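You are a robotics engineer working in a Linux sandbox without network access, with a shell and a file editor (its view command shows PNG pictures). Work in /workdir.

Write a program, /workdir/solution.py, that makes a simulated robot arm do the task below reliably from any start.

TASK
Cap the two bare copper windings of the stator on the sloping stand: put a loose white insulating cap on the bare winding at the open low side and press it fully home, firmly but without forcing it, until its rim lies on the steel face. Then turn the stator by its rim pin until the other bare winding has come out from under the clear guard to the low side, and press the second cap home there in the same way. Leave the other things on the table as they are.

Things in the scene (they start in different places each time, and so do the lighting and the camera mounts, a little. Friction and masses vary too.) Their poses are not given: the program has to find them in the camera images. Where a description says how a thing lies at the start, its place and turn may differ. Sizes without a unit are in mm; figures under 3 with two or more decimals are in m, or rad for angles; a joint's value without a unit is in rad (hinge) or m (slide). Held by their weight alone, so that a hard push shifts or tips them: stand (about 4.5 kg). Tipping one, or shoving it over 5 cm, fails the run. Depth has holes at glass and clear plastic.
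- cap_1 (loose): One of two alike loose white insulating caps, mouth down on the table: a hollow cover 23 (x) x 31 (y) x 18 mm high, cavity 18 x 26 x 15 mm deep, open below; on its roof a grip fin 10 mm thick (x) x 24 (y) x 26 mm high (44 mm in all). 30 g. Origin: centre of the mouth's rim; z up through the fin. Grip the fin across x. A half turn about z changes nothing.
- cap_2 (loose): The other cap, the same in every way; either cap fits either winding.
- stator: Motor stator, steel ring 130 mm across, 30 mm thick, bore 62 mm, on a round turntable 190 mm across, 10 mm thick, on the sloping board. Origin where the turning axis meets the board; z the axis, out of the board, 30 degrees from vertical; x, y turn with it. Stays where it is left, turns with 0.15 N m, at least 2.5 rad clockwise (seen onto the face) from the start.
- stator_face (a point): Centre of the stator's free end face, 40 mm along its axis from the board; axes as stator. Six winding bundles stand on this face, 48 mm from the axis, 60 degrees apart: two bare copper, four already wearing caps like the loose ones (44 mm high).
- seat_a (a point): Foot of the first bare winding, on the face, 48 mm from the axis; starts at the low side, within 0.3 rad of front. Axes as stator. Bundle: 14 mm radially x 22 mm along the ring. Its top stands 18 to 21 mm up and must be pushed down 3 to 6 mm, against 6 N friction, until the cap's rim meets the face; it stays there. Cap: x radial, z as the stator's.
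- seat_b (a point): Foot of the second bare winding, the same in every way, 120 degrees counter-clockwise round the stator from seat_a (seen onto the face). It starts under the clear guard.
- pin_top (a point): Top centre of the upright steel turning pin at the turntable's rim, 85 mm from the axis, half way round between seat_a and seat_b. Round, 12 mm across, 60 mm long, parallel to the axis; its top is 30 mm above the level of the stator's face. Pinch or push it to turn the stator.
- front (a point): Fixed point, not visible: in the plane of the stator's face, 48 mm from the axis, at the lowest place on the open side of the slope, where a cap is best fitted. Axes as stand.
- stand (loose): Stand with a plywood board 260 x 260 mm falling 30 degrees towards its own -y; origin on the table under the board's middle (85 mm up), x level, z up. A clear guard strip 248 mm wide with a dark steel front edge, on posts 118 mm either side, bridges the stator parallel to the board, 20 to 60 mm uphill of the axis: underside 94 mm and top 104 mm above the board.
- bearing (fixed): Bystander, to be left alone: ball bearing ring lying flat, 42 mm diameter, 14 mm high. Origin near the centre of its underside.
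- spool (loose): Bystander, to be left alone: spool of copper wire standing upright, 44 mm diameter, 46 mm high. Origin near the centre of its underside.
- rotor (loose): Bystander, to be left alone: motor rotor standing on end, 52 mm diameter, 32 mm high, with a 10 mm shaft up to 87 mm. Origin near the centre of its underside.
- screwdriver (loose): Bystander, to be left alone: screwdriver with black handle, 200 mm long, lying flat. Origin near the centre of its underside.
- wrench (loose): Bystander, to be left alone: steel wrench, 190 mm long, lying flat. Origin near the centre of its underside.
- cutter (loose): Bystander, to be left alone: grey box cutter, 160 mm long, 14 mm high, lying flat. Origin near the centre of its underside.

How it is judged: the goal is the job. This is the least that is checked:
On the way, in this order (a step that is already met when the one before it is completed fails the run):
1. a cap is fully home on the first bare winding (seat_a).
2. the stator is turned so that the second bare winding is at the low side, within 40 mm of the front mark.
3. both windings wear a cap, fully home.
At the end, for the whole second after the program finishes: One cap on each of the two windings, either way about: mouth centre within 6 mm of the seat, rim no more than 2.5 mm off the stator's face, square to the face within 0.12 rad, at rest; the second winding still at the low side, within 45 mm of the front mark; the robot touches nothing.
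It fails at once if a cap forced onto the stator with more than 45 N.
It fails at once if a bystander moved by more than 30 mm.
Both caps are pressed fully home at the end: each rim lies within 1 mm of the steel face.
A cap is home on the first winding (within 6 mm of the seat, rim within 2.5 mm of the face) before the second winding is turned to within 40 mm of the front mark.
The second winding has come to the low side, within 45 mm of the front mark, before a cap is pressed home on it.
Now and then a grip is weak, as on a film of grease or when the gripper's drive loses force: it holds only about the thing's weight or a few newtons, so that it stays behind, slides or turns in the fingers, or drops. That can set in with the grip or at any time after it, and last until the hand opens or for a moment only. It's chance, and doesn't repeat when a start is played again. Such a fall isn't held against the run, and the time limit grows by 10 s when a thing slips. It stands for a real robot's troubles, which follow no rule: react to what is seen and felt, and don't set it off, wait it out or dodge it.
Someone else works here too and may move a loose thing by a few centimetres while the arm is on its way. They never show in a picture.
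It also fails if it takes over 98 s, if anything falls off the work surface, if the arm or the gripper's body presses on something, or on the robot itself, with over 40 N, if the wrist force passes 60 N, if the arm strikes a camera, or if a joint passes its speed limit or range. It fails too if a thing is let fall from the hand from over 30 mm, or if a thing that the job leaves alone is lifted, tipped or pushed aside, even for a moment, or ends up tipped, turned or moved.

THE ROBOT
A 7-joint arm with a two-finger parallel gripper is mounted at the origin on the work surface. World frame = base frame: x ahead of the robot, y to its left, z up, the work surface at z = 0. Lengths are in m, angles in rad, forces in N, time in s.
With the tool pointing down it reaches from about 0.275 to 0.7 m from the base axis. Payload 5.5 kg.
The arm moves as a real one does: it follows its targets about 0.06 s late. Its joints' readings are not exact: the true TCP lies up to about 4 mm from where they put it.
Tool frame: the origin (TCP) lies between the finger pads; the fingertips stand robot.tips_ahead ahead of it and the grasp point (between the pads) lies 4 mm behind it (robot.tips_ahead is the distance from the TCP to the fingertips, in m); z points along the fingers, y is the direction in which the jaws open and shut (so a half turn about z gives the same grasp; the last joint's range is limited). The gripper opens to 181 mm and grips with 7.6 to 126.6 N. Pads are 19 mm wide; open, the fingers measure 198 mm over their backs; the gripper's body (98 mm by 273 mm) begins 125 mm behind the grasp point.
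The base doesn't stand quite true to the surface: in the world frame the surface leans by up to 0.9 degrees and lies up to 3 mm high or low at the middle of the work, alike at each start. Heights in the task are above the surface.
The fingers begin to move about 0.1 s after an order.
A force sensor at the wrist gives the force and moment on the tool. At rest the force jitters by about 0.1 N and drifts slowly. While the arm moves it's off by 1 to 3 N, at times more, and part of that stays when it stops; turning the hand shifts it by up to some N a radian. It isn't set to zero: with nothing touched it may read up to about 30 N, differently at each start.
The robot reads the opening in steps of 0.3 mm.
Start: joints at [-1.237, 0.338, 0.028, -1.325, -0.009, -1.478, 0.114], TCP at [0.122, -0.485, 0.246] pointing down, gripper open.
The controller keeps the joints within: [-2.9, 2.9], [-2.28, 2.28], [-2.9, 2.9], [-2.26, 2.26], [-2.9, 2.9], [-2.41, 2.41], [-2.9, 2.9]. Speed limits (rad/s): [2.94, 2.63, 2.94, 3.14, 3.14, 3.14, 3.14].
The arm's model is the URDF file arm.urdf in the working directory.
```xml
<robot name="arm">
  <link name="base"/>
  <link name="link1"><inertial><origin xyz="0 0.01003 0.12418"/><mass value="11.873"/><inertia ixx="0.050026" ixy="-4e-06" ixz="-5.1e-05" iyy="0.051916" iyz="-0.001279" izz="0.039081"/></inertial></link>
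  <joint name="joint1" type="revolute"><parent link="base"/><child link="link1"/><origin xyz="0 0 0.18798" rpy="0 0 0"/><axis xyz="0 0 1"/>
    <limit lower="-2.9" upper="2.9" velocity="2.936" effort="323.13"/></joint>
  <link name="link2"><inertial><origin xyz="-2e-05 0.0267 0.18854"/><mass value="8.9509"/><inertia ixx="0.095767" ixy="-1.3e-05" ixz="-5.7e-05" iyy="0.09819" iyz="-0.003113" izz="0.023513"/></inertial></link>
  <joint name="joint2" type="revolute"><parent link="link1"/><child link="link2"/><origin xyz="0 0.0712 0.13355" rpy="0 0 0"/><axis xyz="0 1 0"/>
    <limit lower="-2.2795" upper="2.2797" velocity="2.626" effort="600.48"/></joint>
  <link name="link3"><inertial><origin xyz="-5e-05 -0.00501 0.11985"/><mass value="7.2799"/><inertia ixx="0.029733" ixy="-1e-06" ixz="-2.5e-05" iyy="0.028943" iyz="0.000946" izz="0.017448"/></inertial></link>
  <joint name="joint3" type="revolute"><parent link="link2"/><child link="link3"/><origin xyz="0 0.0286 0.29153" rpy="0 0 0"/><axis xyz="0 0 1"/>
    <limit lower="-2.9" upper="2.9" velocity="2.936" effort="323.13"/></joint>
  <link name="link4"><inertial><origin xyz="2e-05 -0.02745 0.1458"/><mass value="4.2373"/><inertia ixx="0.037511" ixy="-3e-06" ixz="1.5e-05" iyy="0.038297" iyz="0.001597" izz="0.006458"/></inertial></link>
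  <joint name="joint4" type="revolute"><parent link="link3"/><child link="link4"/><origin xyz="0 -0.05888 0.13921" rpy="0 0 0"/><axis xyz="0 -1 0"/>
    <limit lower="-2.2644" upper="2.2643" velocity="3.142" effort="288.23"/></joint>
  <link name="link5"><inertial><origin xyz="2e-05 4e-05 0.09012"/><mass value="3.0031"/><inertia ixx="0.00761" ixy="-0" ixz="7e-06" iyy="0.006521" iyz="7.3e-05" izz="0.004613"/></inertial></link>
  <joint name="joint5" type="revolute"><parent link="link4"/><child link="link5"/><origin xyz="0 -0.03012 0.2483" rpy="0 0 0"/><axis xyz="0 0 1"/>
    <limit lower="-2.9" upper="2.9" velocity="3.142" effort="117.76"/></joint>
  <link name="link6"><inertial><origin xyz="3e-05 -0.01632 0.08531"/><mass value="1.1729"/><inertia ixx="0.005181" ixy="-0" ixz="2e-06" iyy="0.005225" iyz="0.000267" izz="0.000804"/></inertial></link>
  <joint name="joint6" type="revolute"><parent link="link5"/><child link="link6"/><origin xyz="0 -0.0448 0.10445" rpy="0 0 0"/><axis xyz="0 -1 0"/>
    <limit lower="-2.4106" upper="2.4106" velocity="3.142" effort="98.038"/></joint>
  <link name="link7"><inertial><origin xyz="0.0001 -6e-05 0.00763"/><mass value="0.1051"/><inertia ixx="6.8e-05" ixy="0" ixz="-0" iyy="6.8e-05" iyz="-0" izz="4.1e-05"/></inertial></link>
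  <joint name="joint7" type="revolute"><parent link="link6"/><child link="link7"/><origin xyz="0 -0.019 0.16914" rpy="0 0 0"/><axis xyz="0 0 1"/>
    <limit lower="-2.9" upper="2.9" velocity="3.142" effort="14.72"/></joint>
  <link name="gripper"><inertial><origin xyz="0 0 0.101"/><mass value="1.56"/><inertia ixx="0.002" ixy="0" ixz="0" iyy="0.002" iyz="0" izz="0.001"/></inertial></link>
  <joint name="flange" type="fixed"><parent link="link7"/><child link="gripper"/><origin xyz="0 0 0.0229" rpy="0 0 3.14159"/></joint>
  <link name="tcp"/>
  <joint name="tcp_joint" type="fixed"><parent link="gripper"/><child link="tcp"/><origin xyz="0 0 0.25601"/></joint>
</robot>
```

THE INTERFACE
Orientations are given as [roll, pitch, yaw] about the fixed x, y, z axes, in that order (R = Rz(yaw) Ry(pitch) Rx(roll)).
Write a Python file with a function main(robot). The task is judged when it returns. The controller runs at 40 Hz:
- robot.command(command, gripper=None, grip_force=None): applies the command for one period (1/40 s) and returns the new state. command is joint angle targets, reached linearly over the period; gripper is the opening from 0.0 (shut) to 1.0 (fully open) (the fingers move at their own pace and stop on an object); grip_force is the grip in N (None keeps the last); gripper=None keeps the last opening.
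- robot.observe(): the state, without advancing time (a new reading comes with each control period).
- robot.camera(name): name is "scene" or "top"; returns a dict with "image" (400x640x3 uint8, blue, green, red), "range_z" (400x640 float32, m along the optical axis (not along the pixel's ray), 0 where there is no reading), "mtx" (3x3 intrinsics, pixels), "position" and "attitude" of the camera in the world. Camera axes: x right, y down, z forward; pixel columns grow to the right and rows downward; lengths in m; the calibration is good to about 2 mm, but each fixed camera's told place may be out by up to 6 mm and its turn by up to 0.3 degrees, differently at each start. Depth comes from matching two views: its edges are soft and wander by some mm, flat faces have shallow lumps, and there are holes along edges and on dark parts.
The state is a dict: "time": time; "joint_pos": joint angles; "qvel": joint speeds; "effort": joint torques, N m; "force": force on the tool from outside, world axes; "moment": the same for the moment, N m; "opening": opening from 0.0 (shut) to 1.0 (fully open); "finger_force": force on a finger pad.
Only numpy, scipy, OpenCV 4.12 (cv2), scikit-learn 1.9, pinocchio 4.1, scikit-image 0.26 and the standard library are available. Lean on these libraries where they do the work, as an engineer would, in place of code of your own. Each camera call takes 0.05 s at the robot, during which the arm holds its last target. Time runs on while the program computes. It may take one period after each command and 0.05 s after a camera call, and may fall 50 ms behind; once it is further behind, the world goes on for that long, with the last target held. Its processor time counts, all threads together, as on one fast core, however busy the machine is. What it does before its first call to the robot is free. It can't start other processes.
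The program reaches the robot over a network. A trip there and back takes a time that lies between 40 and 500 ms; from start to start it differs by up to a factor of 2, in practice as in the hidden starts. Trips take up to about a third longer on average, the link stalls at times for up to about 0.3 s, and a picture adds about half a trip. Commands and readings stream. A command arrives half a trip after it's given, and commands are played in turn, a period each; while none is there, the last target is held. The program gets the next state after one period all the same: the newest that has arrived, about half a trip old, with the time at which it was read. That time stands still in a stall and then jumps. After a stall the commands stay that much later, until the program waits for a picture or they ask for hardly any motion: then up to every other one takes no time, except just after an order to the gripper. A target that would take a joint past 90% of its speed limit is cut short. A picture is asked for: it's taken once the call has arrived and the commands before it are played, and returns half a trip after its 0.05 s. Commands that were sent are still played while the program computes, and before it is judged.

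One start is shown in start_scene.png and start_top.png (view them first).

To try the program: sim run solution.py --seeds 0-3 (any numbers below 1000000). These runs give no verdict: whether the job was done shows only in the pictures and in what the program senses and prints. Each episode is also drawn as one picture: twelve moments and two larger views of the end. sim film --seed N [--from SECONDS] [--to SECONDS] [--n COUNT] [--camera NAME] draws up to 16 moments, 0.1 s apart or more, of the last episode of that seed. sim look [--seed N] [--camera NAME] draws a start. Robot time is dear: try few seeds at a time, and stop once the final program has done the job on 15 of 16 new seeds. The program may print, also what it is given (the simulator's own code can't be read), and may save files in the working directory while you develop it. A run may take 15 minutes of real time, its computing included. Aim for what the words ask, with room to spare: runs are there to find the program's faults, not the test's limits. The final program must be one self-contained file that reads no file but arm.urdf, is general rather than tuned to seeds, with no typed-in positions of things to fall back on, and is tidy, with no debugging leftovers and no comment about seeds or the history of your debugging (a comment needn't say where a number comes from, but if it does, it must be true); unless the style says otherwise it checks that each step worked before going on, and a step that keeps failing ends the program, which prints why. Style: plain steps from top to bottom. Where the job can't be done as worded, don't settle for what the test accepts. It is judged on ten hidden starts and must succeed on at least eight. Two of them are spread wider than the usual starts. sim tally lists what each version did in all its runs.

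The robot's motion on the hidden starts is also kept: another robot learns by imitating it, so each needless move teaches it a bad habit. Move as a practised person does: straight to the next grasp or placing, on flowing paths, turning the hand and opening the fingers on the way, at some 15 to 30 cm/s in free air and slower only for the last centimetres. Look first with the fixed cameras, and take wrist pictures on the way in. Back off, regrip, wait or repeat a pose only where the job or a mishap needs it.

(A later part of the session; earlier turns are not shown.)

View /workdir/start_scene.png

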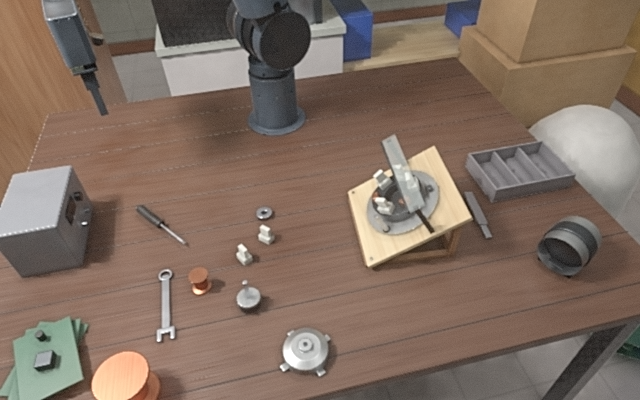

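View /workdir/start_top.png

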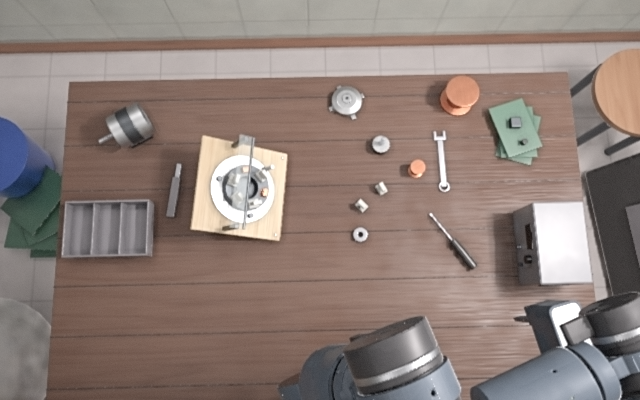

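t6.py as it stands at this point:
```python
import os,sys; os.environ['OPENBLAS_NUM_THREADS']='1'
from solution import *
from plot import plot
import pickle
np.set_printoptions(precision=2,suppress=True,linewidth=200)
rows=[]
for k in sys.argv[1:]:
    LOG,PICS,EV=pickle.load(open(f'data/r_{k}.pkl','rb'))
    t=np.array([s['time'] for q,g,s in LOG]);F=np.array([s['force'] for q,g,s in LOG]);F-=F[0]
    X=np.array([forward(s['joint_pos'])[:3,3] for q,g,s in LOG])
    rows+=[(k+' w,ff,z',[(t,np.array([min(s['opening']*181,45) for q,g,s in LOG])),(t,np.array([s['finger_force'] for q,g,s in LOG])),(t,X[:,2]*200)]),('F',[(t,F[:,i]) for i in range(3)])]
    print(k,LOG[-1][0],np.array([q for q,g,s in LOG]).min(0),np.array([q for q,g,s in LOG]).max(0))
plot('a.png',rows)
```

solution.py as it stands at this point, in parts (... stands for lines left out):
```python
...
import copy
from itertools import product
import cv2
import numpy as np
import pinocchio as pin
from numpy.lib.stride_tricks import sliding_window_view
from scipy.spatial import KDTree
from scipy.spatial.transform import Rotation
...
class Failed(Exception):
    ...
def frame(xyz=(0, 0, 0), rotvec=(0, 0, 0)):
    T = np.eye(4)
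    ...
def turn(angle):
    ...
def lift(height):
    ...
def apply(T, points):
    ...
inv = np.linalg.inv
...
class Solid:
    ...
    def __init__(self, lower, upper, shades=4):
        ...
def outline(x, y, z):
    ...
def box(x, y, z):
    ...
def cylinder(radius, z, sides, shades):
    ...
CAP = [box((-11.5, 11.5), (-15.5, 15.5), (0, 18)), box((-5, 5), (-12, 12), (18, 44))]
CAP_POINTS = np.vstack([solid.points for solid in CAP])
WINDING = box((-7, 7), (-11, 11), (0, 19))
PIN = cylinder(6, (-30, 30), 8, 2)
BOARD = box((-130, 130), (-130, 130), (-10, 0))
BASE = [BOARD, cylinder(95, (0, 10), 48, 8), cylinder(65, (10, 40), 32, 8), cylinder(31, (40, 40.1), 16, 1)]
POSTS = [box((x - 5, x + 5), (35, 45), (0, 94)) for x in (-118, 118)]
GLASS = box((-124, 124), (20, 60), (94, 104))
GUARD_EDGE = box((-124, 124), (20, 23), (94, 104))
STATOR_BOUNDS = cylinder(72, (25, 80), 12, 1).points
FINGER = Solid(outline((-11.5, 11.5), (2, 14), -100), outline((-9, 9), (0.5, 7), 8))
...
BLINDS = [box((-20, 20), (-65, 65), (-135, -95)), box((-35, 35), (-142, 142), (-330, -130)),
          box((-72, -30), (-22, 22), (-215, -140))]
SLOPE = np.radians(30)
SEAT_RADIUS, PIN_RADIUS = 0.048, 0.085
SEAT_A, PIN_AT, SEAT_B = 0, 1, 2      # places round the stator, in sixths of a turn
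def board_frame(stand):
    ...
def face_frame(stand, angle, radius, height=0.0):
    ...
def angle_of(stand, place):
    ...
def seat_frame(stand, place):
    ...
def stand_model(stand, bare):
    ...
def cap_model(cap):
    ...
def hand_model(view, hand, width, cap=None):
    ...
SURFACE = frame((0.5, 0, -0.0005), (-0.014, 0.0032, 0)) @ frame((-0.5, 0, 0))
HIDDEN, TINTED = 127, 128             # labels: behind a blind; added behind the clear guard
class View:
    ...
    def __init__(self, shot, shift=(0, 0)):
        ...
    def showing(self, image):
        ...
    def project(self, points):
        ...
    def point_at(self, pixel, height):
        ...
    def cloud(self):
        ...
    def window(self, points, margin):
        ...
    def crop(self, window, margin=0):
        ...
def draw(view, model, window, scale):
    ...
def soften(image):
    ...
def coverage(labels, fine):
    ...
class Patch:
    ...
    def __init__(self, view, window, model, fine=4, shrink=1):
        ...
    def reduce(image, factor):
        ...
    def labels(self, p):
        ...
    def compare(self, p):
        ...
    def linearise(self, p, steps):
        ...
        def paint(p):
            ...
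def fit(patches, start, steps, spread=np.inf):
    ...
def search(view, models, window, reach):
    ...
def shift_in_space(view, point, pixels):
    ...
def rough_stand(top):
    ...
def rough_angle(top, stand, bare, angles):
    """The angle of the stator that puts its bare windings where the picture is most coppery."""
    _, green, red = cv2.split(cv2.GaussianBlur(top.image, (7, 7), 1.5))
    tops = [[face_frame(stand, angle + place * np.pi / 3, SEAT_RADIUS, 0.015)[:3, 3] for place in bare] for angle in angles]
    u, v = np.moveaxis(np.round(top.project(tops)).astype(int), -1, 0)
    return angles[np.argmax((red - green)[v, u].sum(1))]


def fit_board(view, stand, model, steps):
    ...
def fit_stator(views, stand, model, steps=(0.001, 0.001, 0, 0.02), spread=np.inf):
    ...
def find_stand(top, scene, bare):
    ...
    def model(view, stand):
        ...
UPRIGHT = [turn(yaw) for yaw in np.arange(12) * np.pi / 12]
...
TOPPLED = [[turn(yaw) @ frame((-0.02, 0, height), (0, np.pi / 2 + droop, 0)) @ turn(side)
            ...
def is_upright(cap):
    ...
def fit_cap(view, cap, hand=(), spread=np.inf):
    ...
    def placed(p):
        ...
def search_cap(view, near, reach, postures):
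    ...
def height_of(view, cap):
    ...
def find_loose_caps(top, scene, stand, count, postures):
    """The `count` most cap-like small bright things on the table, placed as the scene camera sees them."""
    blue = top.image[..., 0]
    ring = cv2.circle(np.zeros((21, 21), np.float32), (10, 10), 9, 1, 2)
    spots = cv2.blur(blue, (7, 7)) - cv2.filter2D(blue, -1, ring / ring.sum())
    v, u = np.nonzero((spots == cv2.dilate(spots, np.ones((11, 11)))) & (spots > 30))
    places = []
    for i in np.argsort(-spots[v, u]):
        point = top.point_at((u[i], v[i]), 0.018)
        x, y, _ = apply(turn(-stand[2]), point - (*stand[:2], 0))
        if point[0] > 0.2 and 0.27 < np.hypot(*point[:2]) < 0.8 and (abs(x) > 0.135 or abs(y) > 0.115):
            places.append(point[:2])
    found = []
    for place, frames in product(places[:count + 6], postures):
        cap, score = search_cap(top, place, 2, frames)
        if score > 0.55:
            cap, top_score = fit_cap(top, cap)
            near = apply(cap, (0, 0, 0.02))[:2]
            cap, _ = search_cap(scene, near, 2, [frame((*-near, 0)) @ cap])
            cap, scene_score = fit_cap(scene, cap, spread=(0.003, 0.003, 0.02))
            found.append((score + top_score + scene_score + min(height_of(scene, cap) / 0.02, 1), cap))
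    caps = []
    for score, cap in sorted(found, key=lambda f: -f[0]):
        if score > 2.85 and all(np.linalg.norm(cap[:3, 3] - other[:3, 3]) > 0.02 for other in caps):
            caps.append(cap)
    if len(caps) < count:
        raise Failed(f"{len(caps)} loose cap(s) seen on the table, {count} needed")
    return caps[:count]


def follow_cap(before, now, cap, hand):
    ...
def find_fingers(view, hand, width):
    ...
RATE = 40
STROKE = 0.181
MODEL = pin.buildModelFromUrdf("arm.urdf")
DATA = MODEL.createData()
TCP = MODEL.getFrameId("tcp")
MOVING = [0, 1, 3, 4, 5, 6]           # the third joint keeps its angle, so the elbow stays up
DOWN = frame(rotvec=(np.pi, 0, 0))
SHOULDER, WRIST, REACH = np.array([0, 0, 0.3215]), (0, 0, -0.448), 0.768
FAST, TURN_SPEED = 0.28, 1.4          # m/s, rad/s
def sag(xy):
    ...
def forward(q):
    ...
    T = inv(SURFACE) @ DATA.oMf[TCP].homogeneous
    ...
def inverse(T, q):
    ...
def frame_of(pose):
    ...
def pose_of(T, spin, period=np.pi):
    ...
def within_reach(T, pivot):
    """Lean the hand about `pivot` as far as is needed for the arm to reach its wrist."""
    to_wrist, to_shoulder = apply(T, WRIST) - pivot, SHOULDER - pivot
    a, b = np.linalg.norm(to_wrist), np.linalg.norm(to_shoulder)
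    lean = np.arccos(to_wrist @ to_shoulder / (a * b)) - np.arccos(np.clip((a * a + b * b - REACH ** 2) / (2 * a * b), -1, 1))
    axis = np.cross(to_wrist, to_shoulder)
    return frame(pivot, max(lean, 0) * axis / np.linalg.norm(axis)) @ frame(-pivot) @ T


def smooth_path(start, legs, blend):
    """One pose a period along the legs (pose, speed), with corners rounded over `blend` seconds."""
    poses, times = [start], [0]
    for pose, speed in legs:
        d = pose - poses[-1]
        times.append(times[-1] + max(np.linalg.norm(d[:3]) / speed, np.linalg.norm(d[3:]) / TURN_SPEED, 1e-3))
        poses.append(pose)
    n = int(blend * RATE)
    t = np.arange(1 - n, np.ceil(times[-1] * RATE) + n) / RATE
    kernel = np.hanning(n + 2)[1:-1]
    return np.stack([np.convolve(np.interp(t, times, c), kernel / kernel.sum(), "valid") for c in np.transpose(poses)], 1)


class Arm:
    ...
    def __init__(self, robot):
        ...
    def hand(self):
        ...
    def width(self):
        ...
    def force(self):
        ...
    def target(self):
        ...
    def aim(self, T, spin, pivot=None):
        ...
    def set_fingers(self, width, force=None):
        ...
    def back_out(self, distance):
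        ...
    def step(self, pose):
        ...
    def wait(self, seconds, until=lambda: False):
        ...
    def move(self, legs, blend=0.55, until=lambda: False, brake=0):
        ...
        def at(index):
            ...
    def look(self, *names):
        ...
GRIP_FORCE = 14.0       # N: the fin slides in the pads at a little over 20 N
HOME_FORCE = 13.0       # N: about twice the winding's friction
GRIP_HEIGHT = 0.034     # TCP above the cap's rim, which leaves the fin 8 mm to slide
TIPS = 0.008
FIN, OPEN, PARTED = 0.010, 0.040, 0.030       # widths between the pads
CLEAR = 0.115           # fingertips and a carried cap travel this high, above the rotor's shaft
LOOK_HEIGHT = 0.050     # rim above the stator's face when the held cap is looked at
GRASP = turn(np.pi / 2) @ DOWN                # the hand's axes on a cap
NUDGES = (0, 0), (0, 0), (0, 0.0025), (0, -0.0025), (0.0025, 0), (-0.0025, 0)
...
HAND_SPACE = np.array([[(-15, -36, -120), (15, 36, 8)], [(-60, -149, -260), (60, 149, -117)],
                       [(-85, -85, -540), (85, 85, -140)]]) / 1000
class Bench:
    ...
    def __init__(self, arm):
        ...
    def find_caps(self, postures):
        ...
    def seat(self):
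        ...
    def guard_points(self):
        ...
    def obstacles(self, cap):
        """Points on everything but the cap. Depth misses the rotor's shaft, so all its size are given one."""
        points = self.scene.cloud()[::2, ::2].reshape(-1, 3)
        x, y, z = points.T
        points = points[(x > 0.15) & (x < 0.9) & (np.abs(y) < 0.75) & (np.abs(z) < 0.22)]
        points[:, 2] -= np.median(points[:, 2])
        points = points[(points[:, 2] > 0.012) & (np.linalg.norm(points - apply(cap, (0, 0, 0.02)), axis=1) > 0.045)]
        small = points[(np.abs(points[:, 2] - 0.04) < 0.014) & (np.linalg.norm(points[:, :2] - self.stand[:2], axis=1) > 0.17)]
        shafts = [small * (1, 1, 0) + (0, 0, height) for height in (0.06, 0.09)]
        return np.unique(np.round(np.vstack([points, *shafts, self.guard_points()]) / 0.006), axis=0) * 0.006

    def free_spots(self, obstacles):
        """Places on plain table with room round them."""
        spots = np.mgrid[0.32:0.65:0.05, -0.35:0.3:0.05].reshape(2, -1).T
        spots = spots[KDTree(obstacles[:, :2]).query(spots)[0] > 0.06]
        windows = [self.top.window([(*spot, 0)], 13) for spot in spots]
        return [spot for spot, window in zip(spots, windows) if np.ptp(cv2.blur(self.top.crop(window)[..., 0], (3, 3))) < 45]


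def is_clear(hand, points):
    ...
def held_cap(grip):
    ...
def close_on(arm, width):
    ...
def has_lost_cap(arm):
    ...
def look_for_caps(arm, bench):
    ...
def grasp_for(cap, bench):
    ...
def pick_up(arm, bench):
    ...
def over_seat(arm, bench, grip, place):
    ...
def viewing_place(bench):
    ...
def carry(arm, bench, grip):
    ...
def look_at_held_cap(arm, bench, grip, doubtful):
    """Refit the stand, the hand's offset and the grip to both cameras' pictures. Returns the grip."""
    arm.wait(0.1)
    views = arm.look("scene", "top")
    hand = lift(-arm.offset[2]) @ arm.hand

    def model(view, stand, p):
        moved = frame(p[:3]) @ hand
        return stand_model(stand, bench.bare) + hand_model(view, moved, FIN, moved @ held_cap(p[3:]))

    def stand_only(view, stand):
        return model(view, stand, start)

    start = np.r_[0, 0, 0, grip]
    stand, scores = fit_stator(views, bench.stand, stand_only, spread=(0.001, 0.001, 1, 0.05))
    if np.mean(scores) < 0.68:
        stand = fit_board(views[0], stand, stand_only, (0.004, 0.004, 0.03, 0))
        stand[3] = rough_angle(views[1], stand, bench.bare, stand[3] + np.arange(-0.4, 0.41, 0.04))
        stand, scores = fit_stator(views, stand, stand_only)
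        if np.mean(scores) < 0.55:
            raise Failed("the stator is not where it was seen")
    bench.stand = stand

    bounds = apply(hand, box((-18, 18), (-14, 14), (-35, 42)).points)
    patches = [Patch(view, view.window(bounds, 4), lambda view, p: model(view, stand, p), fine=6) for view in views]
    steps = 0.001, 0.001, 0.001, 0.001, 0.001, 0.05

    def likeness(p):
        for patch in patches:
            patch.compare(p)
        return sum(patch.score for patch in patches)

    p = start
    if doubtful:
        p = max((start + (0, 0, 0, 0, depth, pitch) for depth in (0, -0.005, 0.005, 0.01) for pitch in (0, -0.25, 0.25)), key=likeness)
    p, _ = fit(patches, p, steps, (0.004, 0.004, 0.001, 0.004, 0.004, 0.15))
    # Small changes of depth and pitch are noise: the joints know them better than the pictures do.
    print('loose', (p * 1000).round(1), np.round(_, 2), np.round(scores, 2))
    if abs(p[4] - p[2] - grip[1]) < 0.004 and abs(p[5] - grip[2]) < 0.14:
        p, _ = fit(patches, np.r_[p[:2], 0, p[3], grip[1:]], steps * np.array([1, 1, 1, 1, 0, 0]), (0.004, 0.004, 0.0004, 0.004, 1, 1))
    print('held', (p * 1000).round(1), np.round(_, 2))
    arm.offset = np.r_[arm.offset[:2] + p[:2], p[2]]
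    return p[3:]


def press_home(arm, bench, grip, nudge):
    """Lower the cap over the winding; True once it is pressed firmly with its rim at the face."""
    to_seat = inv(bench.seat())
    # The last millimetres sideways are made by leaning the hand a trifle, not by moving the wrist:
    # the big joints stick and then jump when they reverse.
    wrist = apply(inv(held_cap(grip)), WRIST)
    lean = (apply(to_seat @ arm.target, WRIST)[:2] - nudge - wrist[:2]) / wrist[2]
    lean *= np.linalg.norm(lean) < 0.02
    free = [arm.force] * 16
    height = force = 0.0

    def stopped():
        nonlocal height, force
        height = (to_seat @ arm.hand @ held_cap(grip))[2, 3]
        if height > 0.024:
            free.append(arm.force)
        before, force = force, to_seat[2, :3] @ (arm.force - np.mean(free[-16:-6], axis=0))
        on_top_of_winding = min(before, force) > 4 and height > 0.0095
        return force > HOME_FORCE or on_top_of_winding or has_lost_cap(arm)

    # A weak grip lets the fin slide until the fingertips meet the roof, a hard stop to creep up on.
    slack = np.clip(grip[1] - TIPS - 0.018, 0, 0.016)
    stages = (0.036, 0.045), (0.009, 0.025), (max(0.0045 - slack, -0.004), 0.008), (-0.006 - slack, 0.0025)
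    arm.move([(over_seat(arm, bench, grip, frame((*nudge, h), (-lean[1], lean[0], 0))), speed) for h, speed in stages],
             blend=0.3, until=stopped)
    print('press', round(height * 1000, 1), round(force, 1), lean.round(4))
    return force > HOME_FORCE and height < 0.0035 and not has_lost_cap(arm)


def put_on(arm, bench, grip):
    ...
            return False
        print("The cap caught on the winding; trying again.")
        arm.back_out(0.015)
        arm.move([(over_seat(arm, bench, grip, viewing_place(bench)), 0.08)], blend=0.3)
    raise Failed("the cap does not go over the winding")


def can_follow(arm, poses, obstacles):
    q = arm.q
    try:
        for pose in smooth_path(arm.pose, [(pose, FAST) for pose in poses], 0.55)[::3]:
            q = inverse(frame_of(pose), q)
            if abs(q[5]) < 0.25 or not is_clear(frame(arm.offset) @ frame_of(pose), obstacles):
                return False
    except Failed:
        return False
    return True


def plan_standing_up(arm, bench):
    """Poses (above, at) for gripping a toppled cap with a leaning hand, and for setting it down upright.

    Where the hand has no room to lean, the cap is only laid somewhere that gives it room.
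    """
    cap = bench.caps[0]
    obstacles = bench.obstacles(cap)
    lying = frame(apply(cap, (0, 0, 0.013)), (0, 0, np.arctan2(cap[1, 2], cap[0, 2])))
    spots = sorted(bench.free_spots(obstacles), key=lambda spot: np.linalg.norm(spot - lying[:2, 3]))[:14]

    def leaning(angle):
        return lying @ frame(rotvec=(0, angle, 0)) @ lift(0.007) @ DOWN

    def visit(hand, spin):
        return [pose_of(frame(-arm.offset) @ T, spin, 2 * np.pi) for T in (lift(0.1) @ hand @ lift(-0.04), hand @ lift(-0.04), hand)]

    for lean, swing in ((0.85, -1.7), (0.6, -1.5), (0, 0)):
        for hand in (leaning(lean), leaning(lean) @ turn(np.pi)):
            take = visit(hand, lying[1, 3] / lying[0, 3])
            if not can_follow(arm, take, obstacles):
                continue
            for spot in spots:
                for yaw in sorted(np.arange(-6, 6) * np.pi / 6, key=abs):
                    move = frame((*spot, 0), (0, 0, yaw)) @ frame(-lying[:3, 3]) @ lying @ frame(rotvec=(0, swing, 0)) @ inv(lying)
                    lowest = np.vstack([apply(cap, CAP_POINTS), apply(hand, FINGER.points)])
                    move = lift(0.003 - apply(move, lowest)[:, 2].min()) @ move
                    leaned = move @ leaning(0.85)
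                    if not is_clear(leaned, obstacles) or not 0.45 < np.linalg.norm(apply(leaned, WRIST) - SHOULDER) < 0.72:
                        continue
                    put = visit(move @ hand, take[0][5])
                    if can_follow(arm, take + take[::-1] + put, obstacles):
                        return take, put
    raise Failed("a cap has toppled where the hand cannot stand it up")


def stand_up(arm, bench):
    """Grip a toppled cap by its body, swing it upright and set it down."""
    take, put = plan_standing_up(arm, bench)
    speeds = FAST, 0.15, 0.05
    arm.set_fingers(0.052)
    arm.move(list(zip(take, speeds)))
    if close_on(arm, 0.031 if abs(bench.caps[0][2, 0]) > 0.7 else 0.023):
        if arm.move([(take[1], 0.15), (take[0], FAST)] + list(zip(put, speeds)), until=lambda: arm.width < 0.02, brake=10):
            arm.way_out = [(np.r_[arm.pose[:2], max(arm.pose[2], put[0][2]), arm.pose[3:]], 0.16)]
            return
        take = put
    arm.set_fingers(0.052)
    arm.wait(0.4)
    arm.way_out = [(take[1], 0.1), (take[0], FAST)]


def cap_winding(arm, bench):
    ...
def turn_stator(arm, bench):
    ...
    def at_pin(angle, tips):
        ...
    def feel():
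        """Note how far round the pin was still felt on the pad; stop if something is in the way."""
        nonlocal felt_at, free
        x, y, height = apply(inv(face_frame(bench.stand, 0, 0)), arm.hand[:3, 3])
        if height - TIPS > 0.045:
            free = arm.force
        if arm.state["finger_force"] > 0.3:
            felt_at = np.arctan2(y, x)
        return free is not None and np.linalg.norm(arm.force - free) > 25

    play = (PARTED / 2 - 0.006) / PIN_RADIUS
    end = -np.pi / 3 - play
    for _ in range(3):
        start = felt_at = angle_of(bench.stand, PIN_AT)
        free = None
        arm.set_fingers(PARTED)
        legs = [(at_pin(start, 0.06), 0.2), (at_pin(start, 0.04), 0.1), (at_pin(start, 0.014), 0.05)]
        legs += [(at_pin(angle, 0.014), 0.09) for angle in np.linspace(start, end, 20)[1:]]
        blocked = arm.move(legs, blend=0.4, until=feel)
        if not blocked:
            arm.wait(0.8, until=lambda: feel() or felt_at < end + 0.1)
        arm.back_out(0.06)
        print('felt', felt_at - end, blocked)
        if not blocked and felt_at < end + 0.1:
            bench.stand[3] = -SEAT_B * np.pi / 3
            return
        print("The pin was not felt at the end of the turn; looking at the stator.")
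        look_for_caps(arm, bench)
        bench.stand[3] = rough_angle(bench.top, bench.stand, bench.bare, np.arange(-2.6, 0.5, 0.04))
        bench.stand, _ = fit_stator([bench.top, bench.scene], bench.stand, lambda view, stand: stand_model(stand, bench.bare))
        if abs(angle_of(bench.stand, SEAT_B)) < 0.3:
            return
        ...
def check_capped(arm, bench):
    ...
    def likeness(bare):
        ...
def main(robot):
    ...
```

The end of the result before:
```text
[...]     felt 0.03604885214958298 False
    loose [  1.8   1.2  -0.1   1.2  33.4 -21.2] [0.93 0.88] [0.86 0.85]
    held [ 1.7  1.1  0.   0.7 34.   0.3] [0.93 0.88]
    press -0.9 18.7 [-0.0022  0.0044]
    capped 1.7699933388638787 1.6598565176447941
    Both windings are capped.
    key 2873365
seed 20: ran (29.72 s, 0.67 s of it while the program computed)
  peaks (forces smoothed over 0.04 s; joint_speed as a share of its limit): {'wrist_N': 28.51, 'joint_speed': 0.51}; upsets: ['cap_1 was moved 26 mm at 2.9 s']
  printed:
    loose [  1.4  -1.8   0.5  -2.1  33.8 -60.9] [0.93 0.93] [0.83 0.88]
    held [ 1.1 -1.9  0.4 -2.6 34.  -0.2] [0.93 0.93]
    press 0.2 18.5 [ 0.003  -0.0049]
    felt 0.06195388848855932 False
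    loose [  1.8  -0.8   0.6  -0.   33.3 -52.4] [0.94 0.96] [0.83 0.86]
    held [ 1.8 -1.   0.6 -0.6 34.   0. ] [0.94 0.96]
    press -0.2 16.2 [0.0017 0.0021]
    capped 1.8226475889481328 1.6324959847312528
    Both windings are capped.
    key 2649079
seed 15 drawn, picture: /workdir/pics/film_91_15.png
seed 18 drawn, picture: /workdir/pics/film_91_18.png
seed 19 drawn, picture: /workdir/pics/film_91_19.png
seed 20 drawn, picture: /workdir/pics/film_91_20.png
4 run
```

```bash
cd /workdir && python t6.py 2953963 2649079
```

View /workdir/a.png

View /workdir/pics/film_91_15.png

```text
2953963 [-0.34  0.34  0.03 -1.56  0.51 -1.32 -0.2 ] [-1.24  0.15  0.03 -1.95 -0.04 -1.52 -0.49] [-0.08  0.93  0.03 -0.74  0.6  -0.83  2.32]
2649079 [-0.43  0.62  0.03 -1.12  0.45 -1.62 -0.45] [-1.24  0.31  0.03 -1.59 -0.04 -1.62 -0.48] [-0.17  0.98  0.03 -0.54  0.47 -1.12  2.  ]
```

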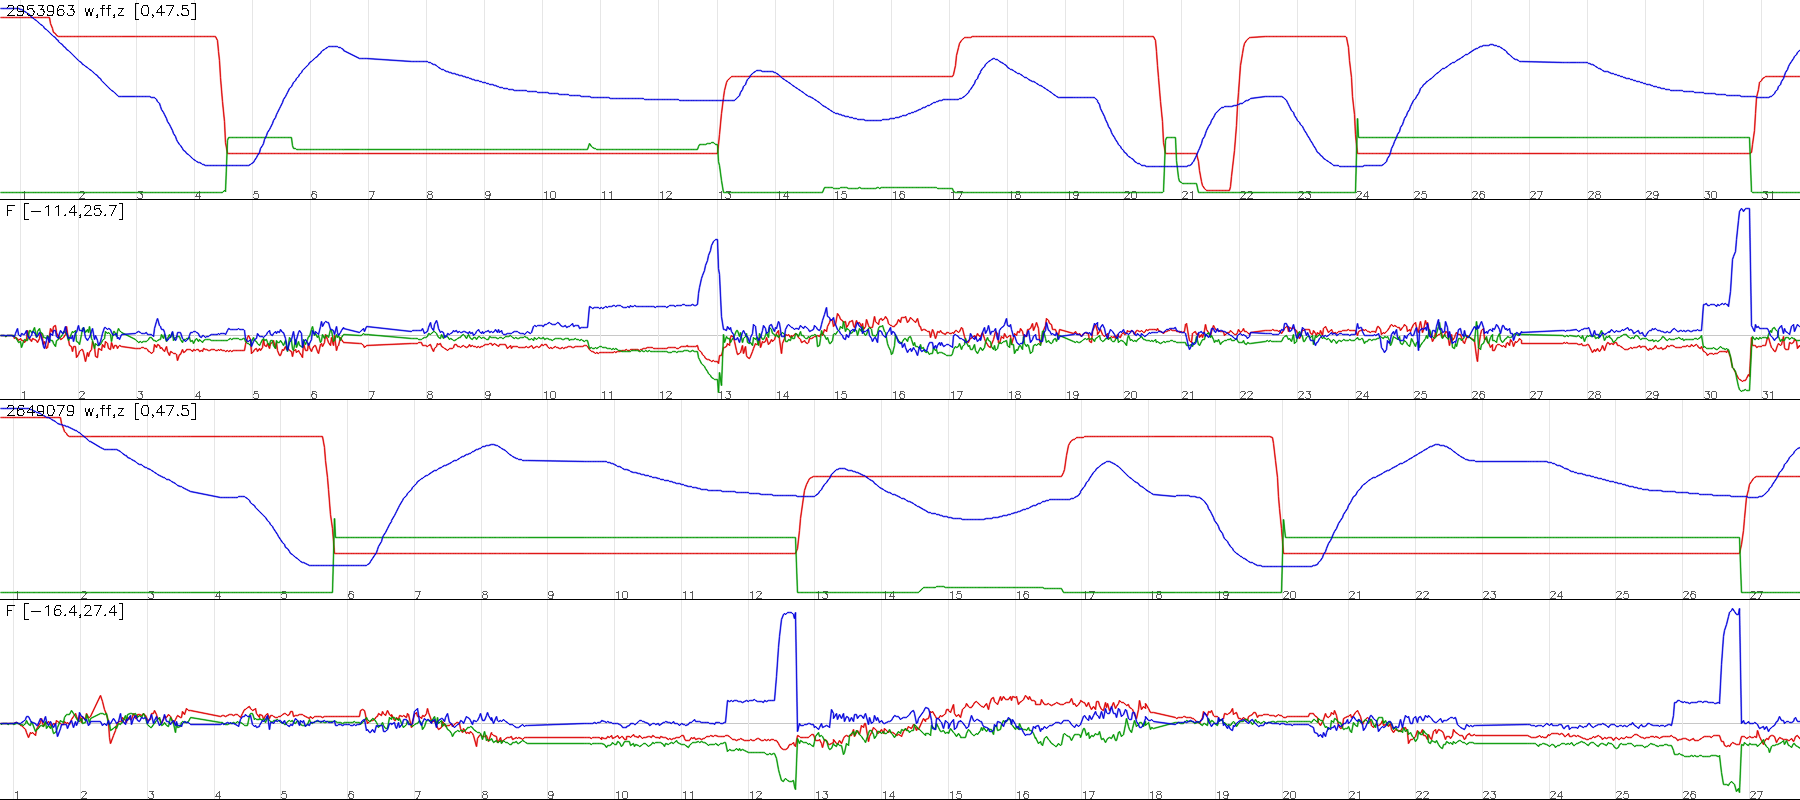

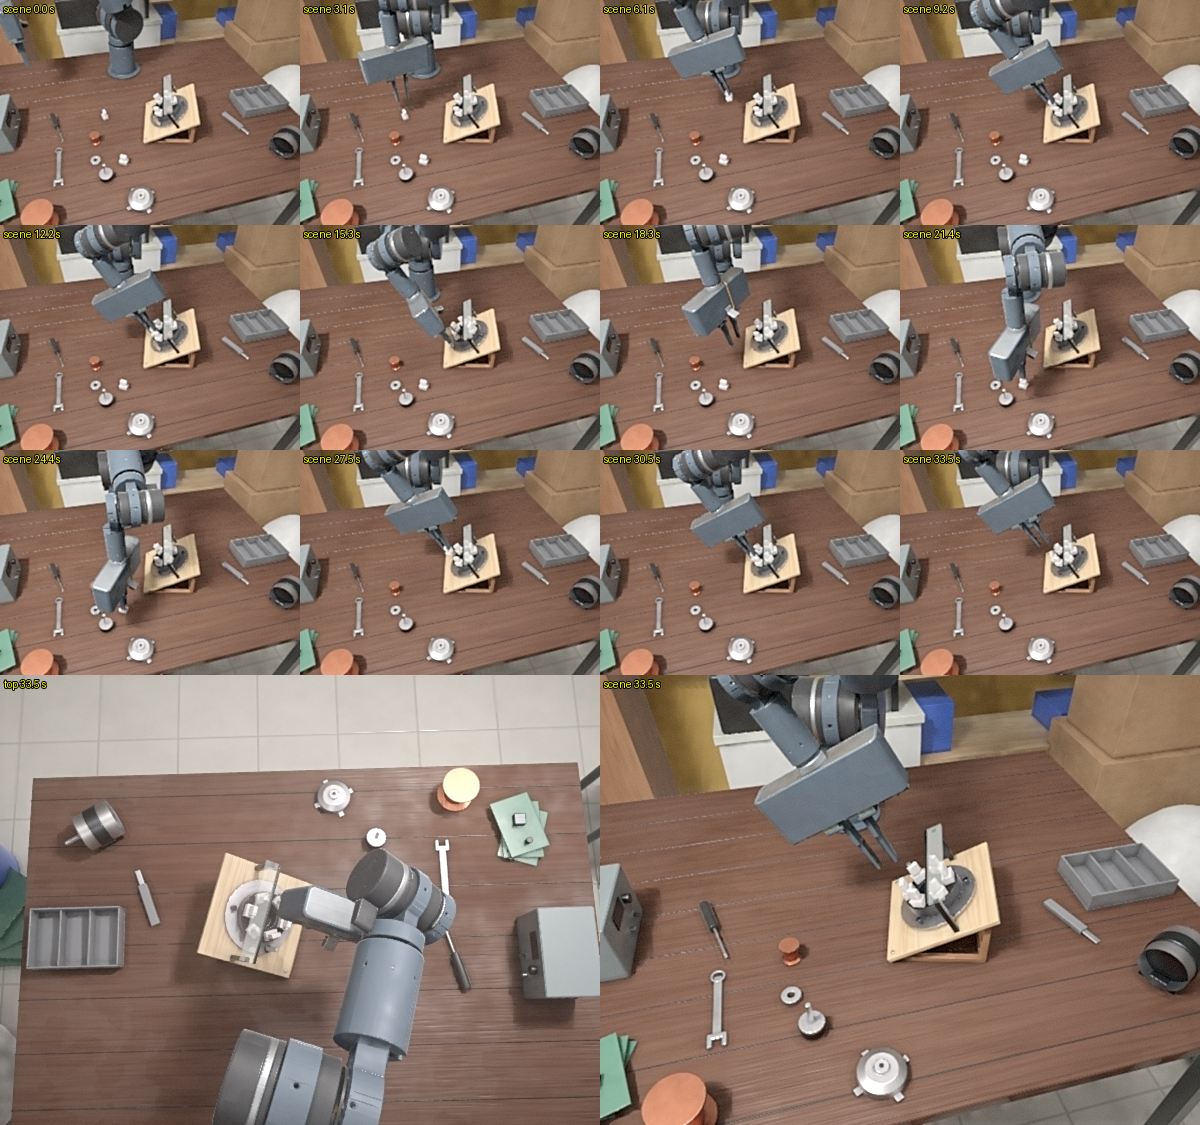

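```bash
cd /workdir && cat > t15.py <<'E'
import pickle,glob,os,numpy as np
n=0
for f in sorted(glob.glob('data/r_*.pkl'),key=os.path.getmtime):
    LOG,PICS,EV=pickle.load(open(f,'rb'))
    t=np.array([s['time'] for q,g,s in LOG]);ff=np.array([s['finger_force'] for q,g,s in LOG]);w=np.array([s['opening']*181 for q,g,s in LOG])
    h=(w>8.5)&(w<13)&(ff>.3)
    d=np.diff(np.r_[0,h,0]);
    for a,b in zip(np.flatnonzero(d==1),np.flatnonzero(d==-1)):
        if b-a<8: continue
        n+=1
        k=np.flatnonzero(ff[a+2:b-3]<13)
        if len(k): print(f[7:14],'onset %.2f'%(t[a+2+k[0]]-t[a]),'dur %.2f'%(len(k)/40),'held %.1f'%(t[b-1]-t[a]),'ff %.1f'%np.median(ff[a+2+k]))
print(n)
E
python t15.py; cat solution.py hook.py drop.py > dev2.py; sim run dev2.py --seeds 0,5
```

```text
2656217 onset 0.06 dur 7.65 held 14.3 ff 13.0
2656217 onset 0.03 dur 11.45 held 14.2 ff 13.0
2823884 onset 0.05 dur 5.45 held 6.2 ff 13.0
2823884 onset 0.05 dur 2.70 held 5.7 ff 13.0
2634453 onset 0.04 dur 5.40 held 6.6 ff 13.0
2634453 onset 0.04 dur 5.58 held 6.7 ff 13.0
2620375 onset 0.05 dur 1.68 held 6.1 ff 13.0
2620375 onset 0.05 dur 5.38 held 6.3 ff 13.0
2804153 onset 0.04 dur 5.62 held 6.4 ff 13.0
2804153 onset 0.05 dur 5.58 held 6.5 ff 13.0
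2770841 onset 0.05 dur 5.50 held 6.5 ff 13.0
2770841 onset 0.05 dur 5.08 held 6.1 ff 13.0
2897950 onset 0.20 dur 0.30 held 0.5 ff 1.1
2924562 onset 0.20 dur 8.00 held 8.8 ff 8.1
2924562 onset 0.38 dur 4.67 held 8.3 ff 10.1
2948709 onset 0.20 dur 8.20 held 8.9 ff 8.8
2953963 onset 1.12 dur 6.55 held 8.5 ff 11.0
2953963 onset 0.20 dur 0.30 held 0.5 ff 2.3
43
seed 0: ran (65.77 s, 2.48 s of it while the program computed)
  peaks (forces smoothed over 0.04 s; joint_speed as a share of its limit): {'wrist_N': 29.11, 'joint_speed': 0.6}
  printed:
    caps [([0.56, -0.275, 0.0], [0.0, 0.0, 1.0], np.float64(0.0)), ([0.436, -0.183, 0.0], [0.0, 0.0, 1.0], np.float64(0.0))]
    The cap slipped out of the fingers.
    caps [([0.53, -0.185, 0.018], [-0.58, 0.8, -0.13], np.float64(-0.0)), ([0.436, -0.183, 0.0], [0.0, 0.0, 1.0], np.float64(0.0))]
    A cap has toppled; standing it up.
    caps [([0.307, -0.186, 0.018], [0.59, -0.8, -0.13], np.float64(-0.0)), ([0.436, -0.183, -0.0], [0.0, 0.0, 1.0], np.float64(0.0))]
    A cap has toppled; standing it up.
    caps [([0.316, -0.097, 0.0], [0.0, 0.0, 1.0], np.float64(0.0)), ([0.436, -0.183, -0.0], [0.0, 0.0, 1.0], np.float64(0.0))]
    loose [  4.3   1.1   0.2   1.3  33.1 -20. ] [0.91 0.94] [0.85 0.84]
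    held [ 4.5  1.   0.3  0.6 34.  -0.2] [0.9  0.95]
    press 0.2 13.1 [-0.0035  0.0097]
    felt 0.09327203251209104 False
    loose [ 1.2  1.6 -0.   1.8 32.2 -8.6] [0.91 0.93] [0.86 0.85]
    held [ 1.4  1.3  0.4  1.3 34.   0.1] [0.9  0.94]
    press -0.0 18.0 [-0.003   0.0053]
    capped 1.715715812158683 1.4626999404598118
    Both windings are capped.
    key 2663209
seed 5: ran (60.05 s, 1.94 s of it while the program computed)
  peaks (forces smoothed over 0.04 s; joint_speed as a share of its limit): {'wrist_N': 28.11, 'joint_speed': 0.6}
  printed:
    caps [([0.446, -0.169, 0.0], [0.0, 0.0, 1.0], np.float64(0.0)), ([0.455, -0.031, 0.0], [0.0, 0.0, 1.0], np.float64(0.0))]
    The cap slipped out of the fingers.
    caps [([0.433, -0.209, 0.015], [-0.3, -0.92, -0.24], np.float64(-0.97)), ([0.455, -0.031, 0.0], [0.0, 0.0, 1.0], np.float64(0.0))]
    A cap has toppled; standing it up.
    caps [([0.324, -0.238, 0.016], [-0.3, -0.92, -0.24], np.float64(-0.97)), ([0.455, -0.031, -0.0], [0.0, 0.0, 1.0], np.float64(0.0))]
    A cap has toppled; standing it up.
    caps [([0.425, -0.25, 0.0], [0.0, 0.0, 1.0], np.float64(0.0)), ([0.455, -0.031, -0.0], [0.0, 0.0, 1.0], np.float64(0.0))]
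    loose [ 2.8  0.4  0.8 -3.4 35.5 25.2] [0.85 0.95] [0.86 0.86]
    held [ 3.   0.7  0.  -2.9 34.   0.1] [0.85 0.95]
    press -0.3 16.8 [-0.0035 -0.0013]
    felt 0.023247734192008096 False
    loose [ 2.8 -0.7  0.3 -3.4 36.5 15.4] [0.88 0.95] [0.87 0.86]
    held [ 2.9 -0.2 -0.3 -2.7 34.   0.6] [0.88 0.95]
    press -0.9 19.0 [-0.0002  0.0011]
    capped 1.7977543288850635 1.3071109950764699
    Both windings are capped.
    key 2695628
seed 0 drawn, picture: /workdir/pics/film_93_0.png
seed 5 drawn, picture: /workdir/pics/film_93_5.png
2 run
```

```bash
cd /workdir && cp solution.py solution_dbg.py && python - <<'E'
import re
s=open('solution.py').read()
s=re.sub(r"\n *print\('(loose|held|press|felt|capped)'.*","",s)
def rep(a,b):
    global s
    assert s.count(a)==1,a
    s=s.replace(a,b)
rep('''    tops = [[face_frame(stand, angle + place * np.pi / 3, SEAT_RADIUS, 0.015)[:3, 3] for place in bare] for angle in angles]
''','''    tops = [[face_frame(stand, angle + place * np.pi / 3, SEAT_RADIUS, 0.015)[:3, 3] for place in bare]
            for angle in angles]
''')
rep('''    """The `count` most cap-like small bright things on the table, placed as the scene camera sees them."""
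''','''    """The `count` most cap-like small bright things on the table, placed as the scene camera sees them.

    A posture is a list of frames that differ in yaw; each cap gets the posture that matches best.
    """
''')
rep('''    lean = np.arccos(to_wrist @ to_shoulder / (a * b)) - np.arccos(np.clip((a * a + b * b - REACH ** 2) / (2 * a * b), -1, 1))
''','''    allowed = np.arccos(np.clip((a * a + b * b - REACH ** 2) / (2 * a * b), -1, 1))
    lean = np.arccos(to_wrist @ to_shoulder / (a * b)) - allowed
''')
rep('''    kernel = np.hanning(n + 2)[1:-1]
    return np.stack([np.convolve(np.interp(t, times, c), kernel / kernel.sum(), "valid") for c in np.transpose(poses)], 1)
''','''    kernel = np.hanning(n + 2)[1:-1]
    kernel /= kernel.sum()
    return np.stack([np.convolve(np.interp(t, times, c), kernel, "valid") for c in np.transpose(poses)], 1)
''')
rep('''        small = points[(np.abs(points[:, 2] - 0.04) < 0.014) & (np.linalg.norm(points[:, :2] - self.stand[:2], axis=1) > 0.17)]
''','''        off_stand = np.linalg.norm(points[:, :2] - self.stand[:2], axis=1) > 0.17
        small = points[off_stand & (np.abs(points[:, 2] - 0.04) < 0.014)]
''')
rep('''"""Points on everything but the cap. Depth misses the rotor's shaft, so all its size are given one."""''',
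'''"""Points on everything but the cap. Depth misses the rotor's shaft, so all things of its size get one."""''')
rep('''        windows = [self.top.window([(*spot, 0)], 13) for spot in spots]
        return [spot for spot, window in zip(spots, windows) if np.ptp(cv2.blur(self.top.crop(window)[..., 0], (3, 3))) < 45]
''','''        crops = [self.top.crop(self.top.window([(*spot, 0)], 13)) for spot in spots]
        return [spot for spot, crop in zip(spots, crops) if np.ptp(cv2.blur(crop[..., 0], (3, 3))) < 45]
''')
rep('''        p = max((start + (0, 0, 0, 0, depth, pitch) for depth in (0, -0.005, 0.005, 0.01) for pitch in (0, -0.25, 0.25)), key=likeness)
''','''        slips = product((0, -0.005, 0.005, 0.01), (0, -0.25, 0.25))
        p = max((start + (0, 0, 0, 0, depth, pitch) for depth, pitch in slips), key=likeness)
''')
rep('''        p, _ = fit(patches, np.r_[p[:2], 0, p[3], grip[1:]], steps * np.array([1, 1, 1, 1, 0, 0]), (0.004, 0.004, 0.0004, 0.004, 1, 1))
''','''        unslipped = np.r_[p[:2], 0, p[3], grip[1:]]
        p, _ = fit(patches, unslipped, (*steps[:4], 0, 0), (0.004, 0.004, 0.0004, 0.004, 1, 1))
''')
rep('''    arm.move([(over_seat(arm, bench, grip, frame((*nudge, h), (-lean[1], lean[0], 0))), speed) for h, speed in stages],
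             blend=0.3, until=stopped)
''','''    tilt = -lean[1], lean[0], 0
    legs = [(over_seat(arm, bench, grip, frame((*nudge, rim), tilt)), speed) for rim, speed in stages]
    arm.move(legs, blend=0.3, until=stopped)
''')
rep('''        return [pose_of(frame(-arm.offset) @ T, spin, 2 * np.pi) for T in (lift(0.1) @ hand @ lift(-0.04), hand @ lift(-0.04), hand)]
''','''        before = hand @ lift(-0.04)
        return [pose_of(frame(-arm.offset) @ T, spin, 2 * np.pi) for T in (lift(0.1) @ before, before, hand)]
''')
rep('''    """Poses (above, at) for gripping''','''    """Poses (above, before, at) for gripping''')
rep('''            for spot in spots:
                for yaw in sorted(np.arange(-6, 6) * np.pi / 6, key=abs):
                    move = frame((*spot, 0), (0, 0, yaw)) @ frame(-lying[:3, 3]) @ lying @ frame(rotvec=(0, swing, 0)) @ inv(lying)
                    lowest = np.vstack([apply(cap, CAP_POINTS), apply(hand, FINGER.points)])
                    move = lift(0.003 - apply(move, lowest)[:, 2].min()) @ move
                    leaned = move @ leaning(0.85)
                    if not is_clear(leaned, obstacles) or not 0.45 < np.linalg.norm(apply(leaned, WRIST) - SHOULDER) < 0.72:
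                        continue
                    put = visit(move @ hand, take[0][5])
                    if can_follow(arm, take + take[::-1] + put, obstacles):
                        return take, put
''','''            swung = frame(-lying[:3, 3]) @ lying @ frame(rotvec=(0, swing, 0)) @ inv(lying)
            corners = np.vstack([apply(cap, CAP_POINTS), apply(hand, FINGER.points)])
            swung = lift(0.003 - apply(swung, corners)[:, 2].min()) @ swung
            for spot, yaw in product(spots, sorted(np.arange(-6, 6) * np.pi / 6, key=abs)):
                move = frame((*spot, 0), (0, 0, yaw)) @ swung
                leaned = move @ leaning(0.85)
                if is_clear(leaned, obstacles) and 0.45 < np.linalg.norm(apply(leaned, WRIST) - SHOULDER) < 0.72:
                    put = visit(move @ hand, take[0][5])
                    if can_follow(arm, take + take[::-1] + put, obstacles):
                        return take, put
''')
rep('''        if arm.move([(take[1], 0.15), (take[0], FAST)] + list(zip(put, speeds)), until=lambda: arm.width < 0.02, brake=10):
''','''        legs = [(take[1], 0.15), (take[0], FAST), *zip(put, speeds)]
        if arm.move(legs, until=lambda: arm.width < 0.02, brake=10):
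''')
rep('''        bench.stand, _ = fit_stator([bench.top, bench.scene], bench.stand, lambda view, stand: stand_model(stand, bench.bare))
''','''        bench.stand, _ = fit_stator([bench.top, bench.scene], bench.stand,
                                    lambda view, stand: stand_model(stand, bench.bare))
''')
rep('''def can_follow(arm, poses, obstacles):
''','''def can_follow(arm, poses, obstacles):
    """Whether the path is in reach, keeps the wrist bent and misses the obstacles."""
''')
open('solution.py','w').write(s)
E
awk 'length>120{print FILENAME": "FNR": "length}' solution.py; python -m pyflakes solution.py 2>&1 | head; grep -n "print\|seed" solution.py; wc -l solution.py; sed -n '/^def look_at_held_cap/,/^def can_follow/p' solution.py
```

```text
867:        print("The cap caught on the winding; trying again.")
942:            print("A cap has toppled; standing it up.")
945:            print("The cap was not where it had been seen.")
947:            print("The cap slipped out of the fingers.")
951:            print("The cap slipped out over the stator.")
990:        print("The pin was not felt at the end of the turn; looking at the stator.")
1028:        print("Both windings are capped.")
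1030:        print("Stopped:", why)
1030 solution.py
def look_at_held_cap(arm, bench, grip, doubtful):
    """Refit the stand, the hand's offset and the grip to both cameras' pictures. Returns the grip."""
    arm.wait(0.1)
    views = arm.look("scene", "top")
    hand = lift(-arm.offset[2]) @ arm.hand

    def model(view, stand, p):
        moved = frame(p[:3]) @ hand
        return stand_model(stand, bench.bare) + hand_model(view, moved, FIN, moved @ held_cap(p[3:]))

    def stand_only(view, stand):
        return model(view, stand, start)

    start = np.r_[0, 0, 0, grip]
    stand, scores = fit_stator(views, bench.stand, stand_only, spread=(0.001, 0.001, 1, 0.05))
    if np.mean(scores) < 0.68:
        stand = fit_board(views[0], stand, stand_only, (0.004, 0.004, 0.03, 0))
        stand[3] = rough_angle(views[1], stand, bench.bare, stand[3] + np.arange(-0.4, 0.41, 0.04))
        stand, scores = fit_stator(views, stand, stand_only)
        if np.mean(scores) < 0.55:
            raise Failed("the stator is not where it was seen")
    bench.stand = stand

    bounds = apply(hand, box((-18, 18), (-14, 14), (-35, 42)).points)
    patches = [Patch(view, view.window(bounds, 4), lambda view, p: model(view, stand, p), fine=6) for view in views]
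    steps = 0.001, 0.001, 0.001, 0.001, 0.001, 0.05

    def likeness(p):
        for patch in patches:
            patch.compare(p)
        return sum(patch.score for patch in patches)

    p = start
    if doubtful:
        slips = product((0, -0.005, 0.005, 0.01), (0, -0.25, 0.25))
        p = max((start + (0, 0, 0, 0, depth, pitch) for depth, pitch in slips), key=likeness)
    p, _ = fit(patches, p, steps, (0.004, 0.004, 0.001, 0.004, 0.004, 0.15))
    # Small changes of depth and pitch are noise: the joints know them better than the pictures do.
    if abs(p[4] - p[2] - grip[1]) < 0.004 and abs(p[5] - grip[2]) < 0.14:
        unslipped = np.r_[p[:2], 0, p[3], grip[1:]]
        p, _ = fit(patches, unslipped, (*steps[:4], 0, 0), (0.004, 0.004, 0.0004, 0.004, 1, 1))
    arm.offset = np.r_[arm.offset[:2] + p[:2], p[2]]
    return p[3:]


def press_home(arm, bench, grip, nudge):
    """Lower the cap over the winding; True once it is pressed firmly with its rim at the face."""
    to_seat = inv(bench.seat())
    # The last millimetres sideways are made by leaning the hand a trifle, not by moving the wrist:
    # the big joints stick and then jump when they reverse.
    wrist = apply(inv(held_cap(grip)), WRIST)
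    lean = (apply(to_seat @ arm.target, WRIST)[:2] - nudge - wrist[:2]) / wrist[2]
    lean *= np.linalg.norm(lean) < 0.02
    free = [arm.force] * 16
    height = force = 0.0

    def stopped():
        nonlocal height, force
        height = (to_seat @ arm.hand @ held_cap(grip))[2, 3]
        if height > 0.024:
            free.append(arm.force)
        before, force = force, to_seat[2, :3] @ (arm.force - np.mean(free[-16:-6], axis=0))
        on_top_of_winding = min(before, force) > 4 and height > 0.0095
        return force > HOME_FORCE or on_top_of_winding or has_lost_cap(arm)

    # A weak grip lets the fin slide until the fingertips meet the roof, a hard stop to creep up on.
    slack = np.clip(grip[1] - TIPS - 0.018, 0, 0.016)
    stages = (0.036, 0.045), (0.009, 0.025), (max(0.0045 - slack, -0.004), 0.008), (-0.006 - slack, 0.0025)
    tilt = -lean[1], lean[0], 0
    legs = [(over_seat(arm, bench, grip, frame((*nudge, rim), tilt)), speed) for rim, speed in stages]
    arm.move(legs, blend=0.3, until=stopped)
    return force > HOME_FORCE and height < 0.0035 and not has_lost_cap(arm)


def put_on(arm, bench, grip):
    """Press the held cap home and let go. False if it slips out first."""
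    for attempt, nudge in enumerate(NUDGES):
        grip = look_at_held_cap(arm, bench, grip, doubtful=attempt > 0)
        if press_home(arm, bench, grip, nudge):
            arm.set_fingers(PARTED)
            arm.wait(0.15)
            arm.back_out(0.04)
            return True
        if has_lost_cap(arm):
            arm.back_out(0.06)
            return False
        print("The cap caught on the winding; trying again.")
        arm.back_out(0.015)
        arm.move([(over_seat(arm, bench, grip, viewing_place(bench)), 0.08)], blend=0.3)
    raise Failed("the cap does not go over the winding")


def can_follow(arm, poses, obstacles):
```

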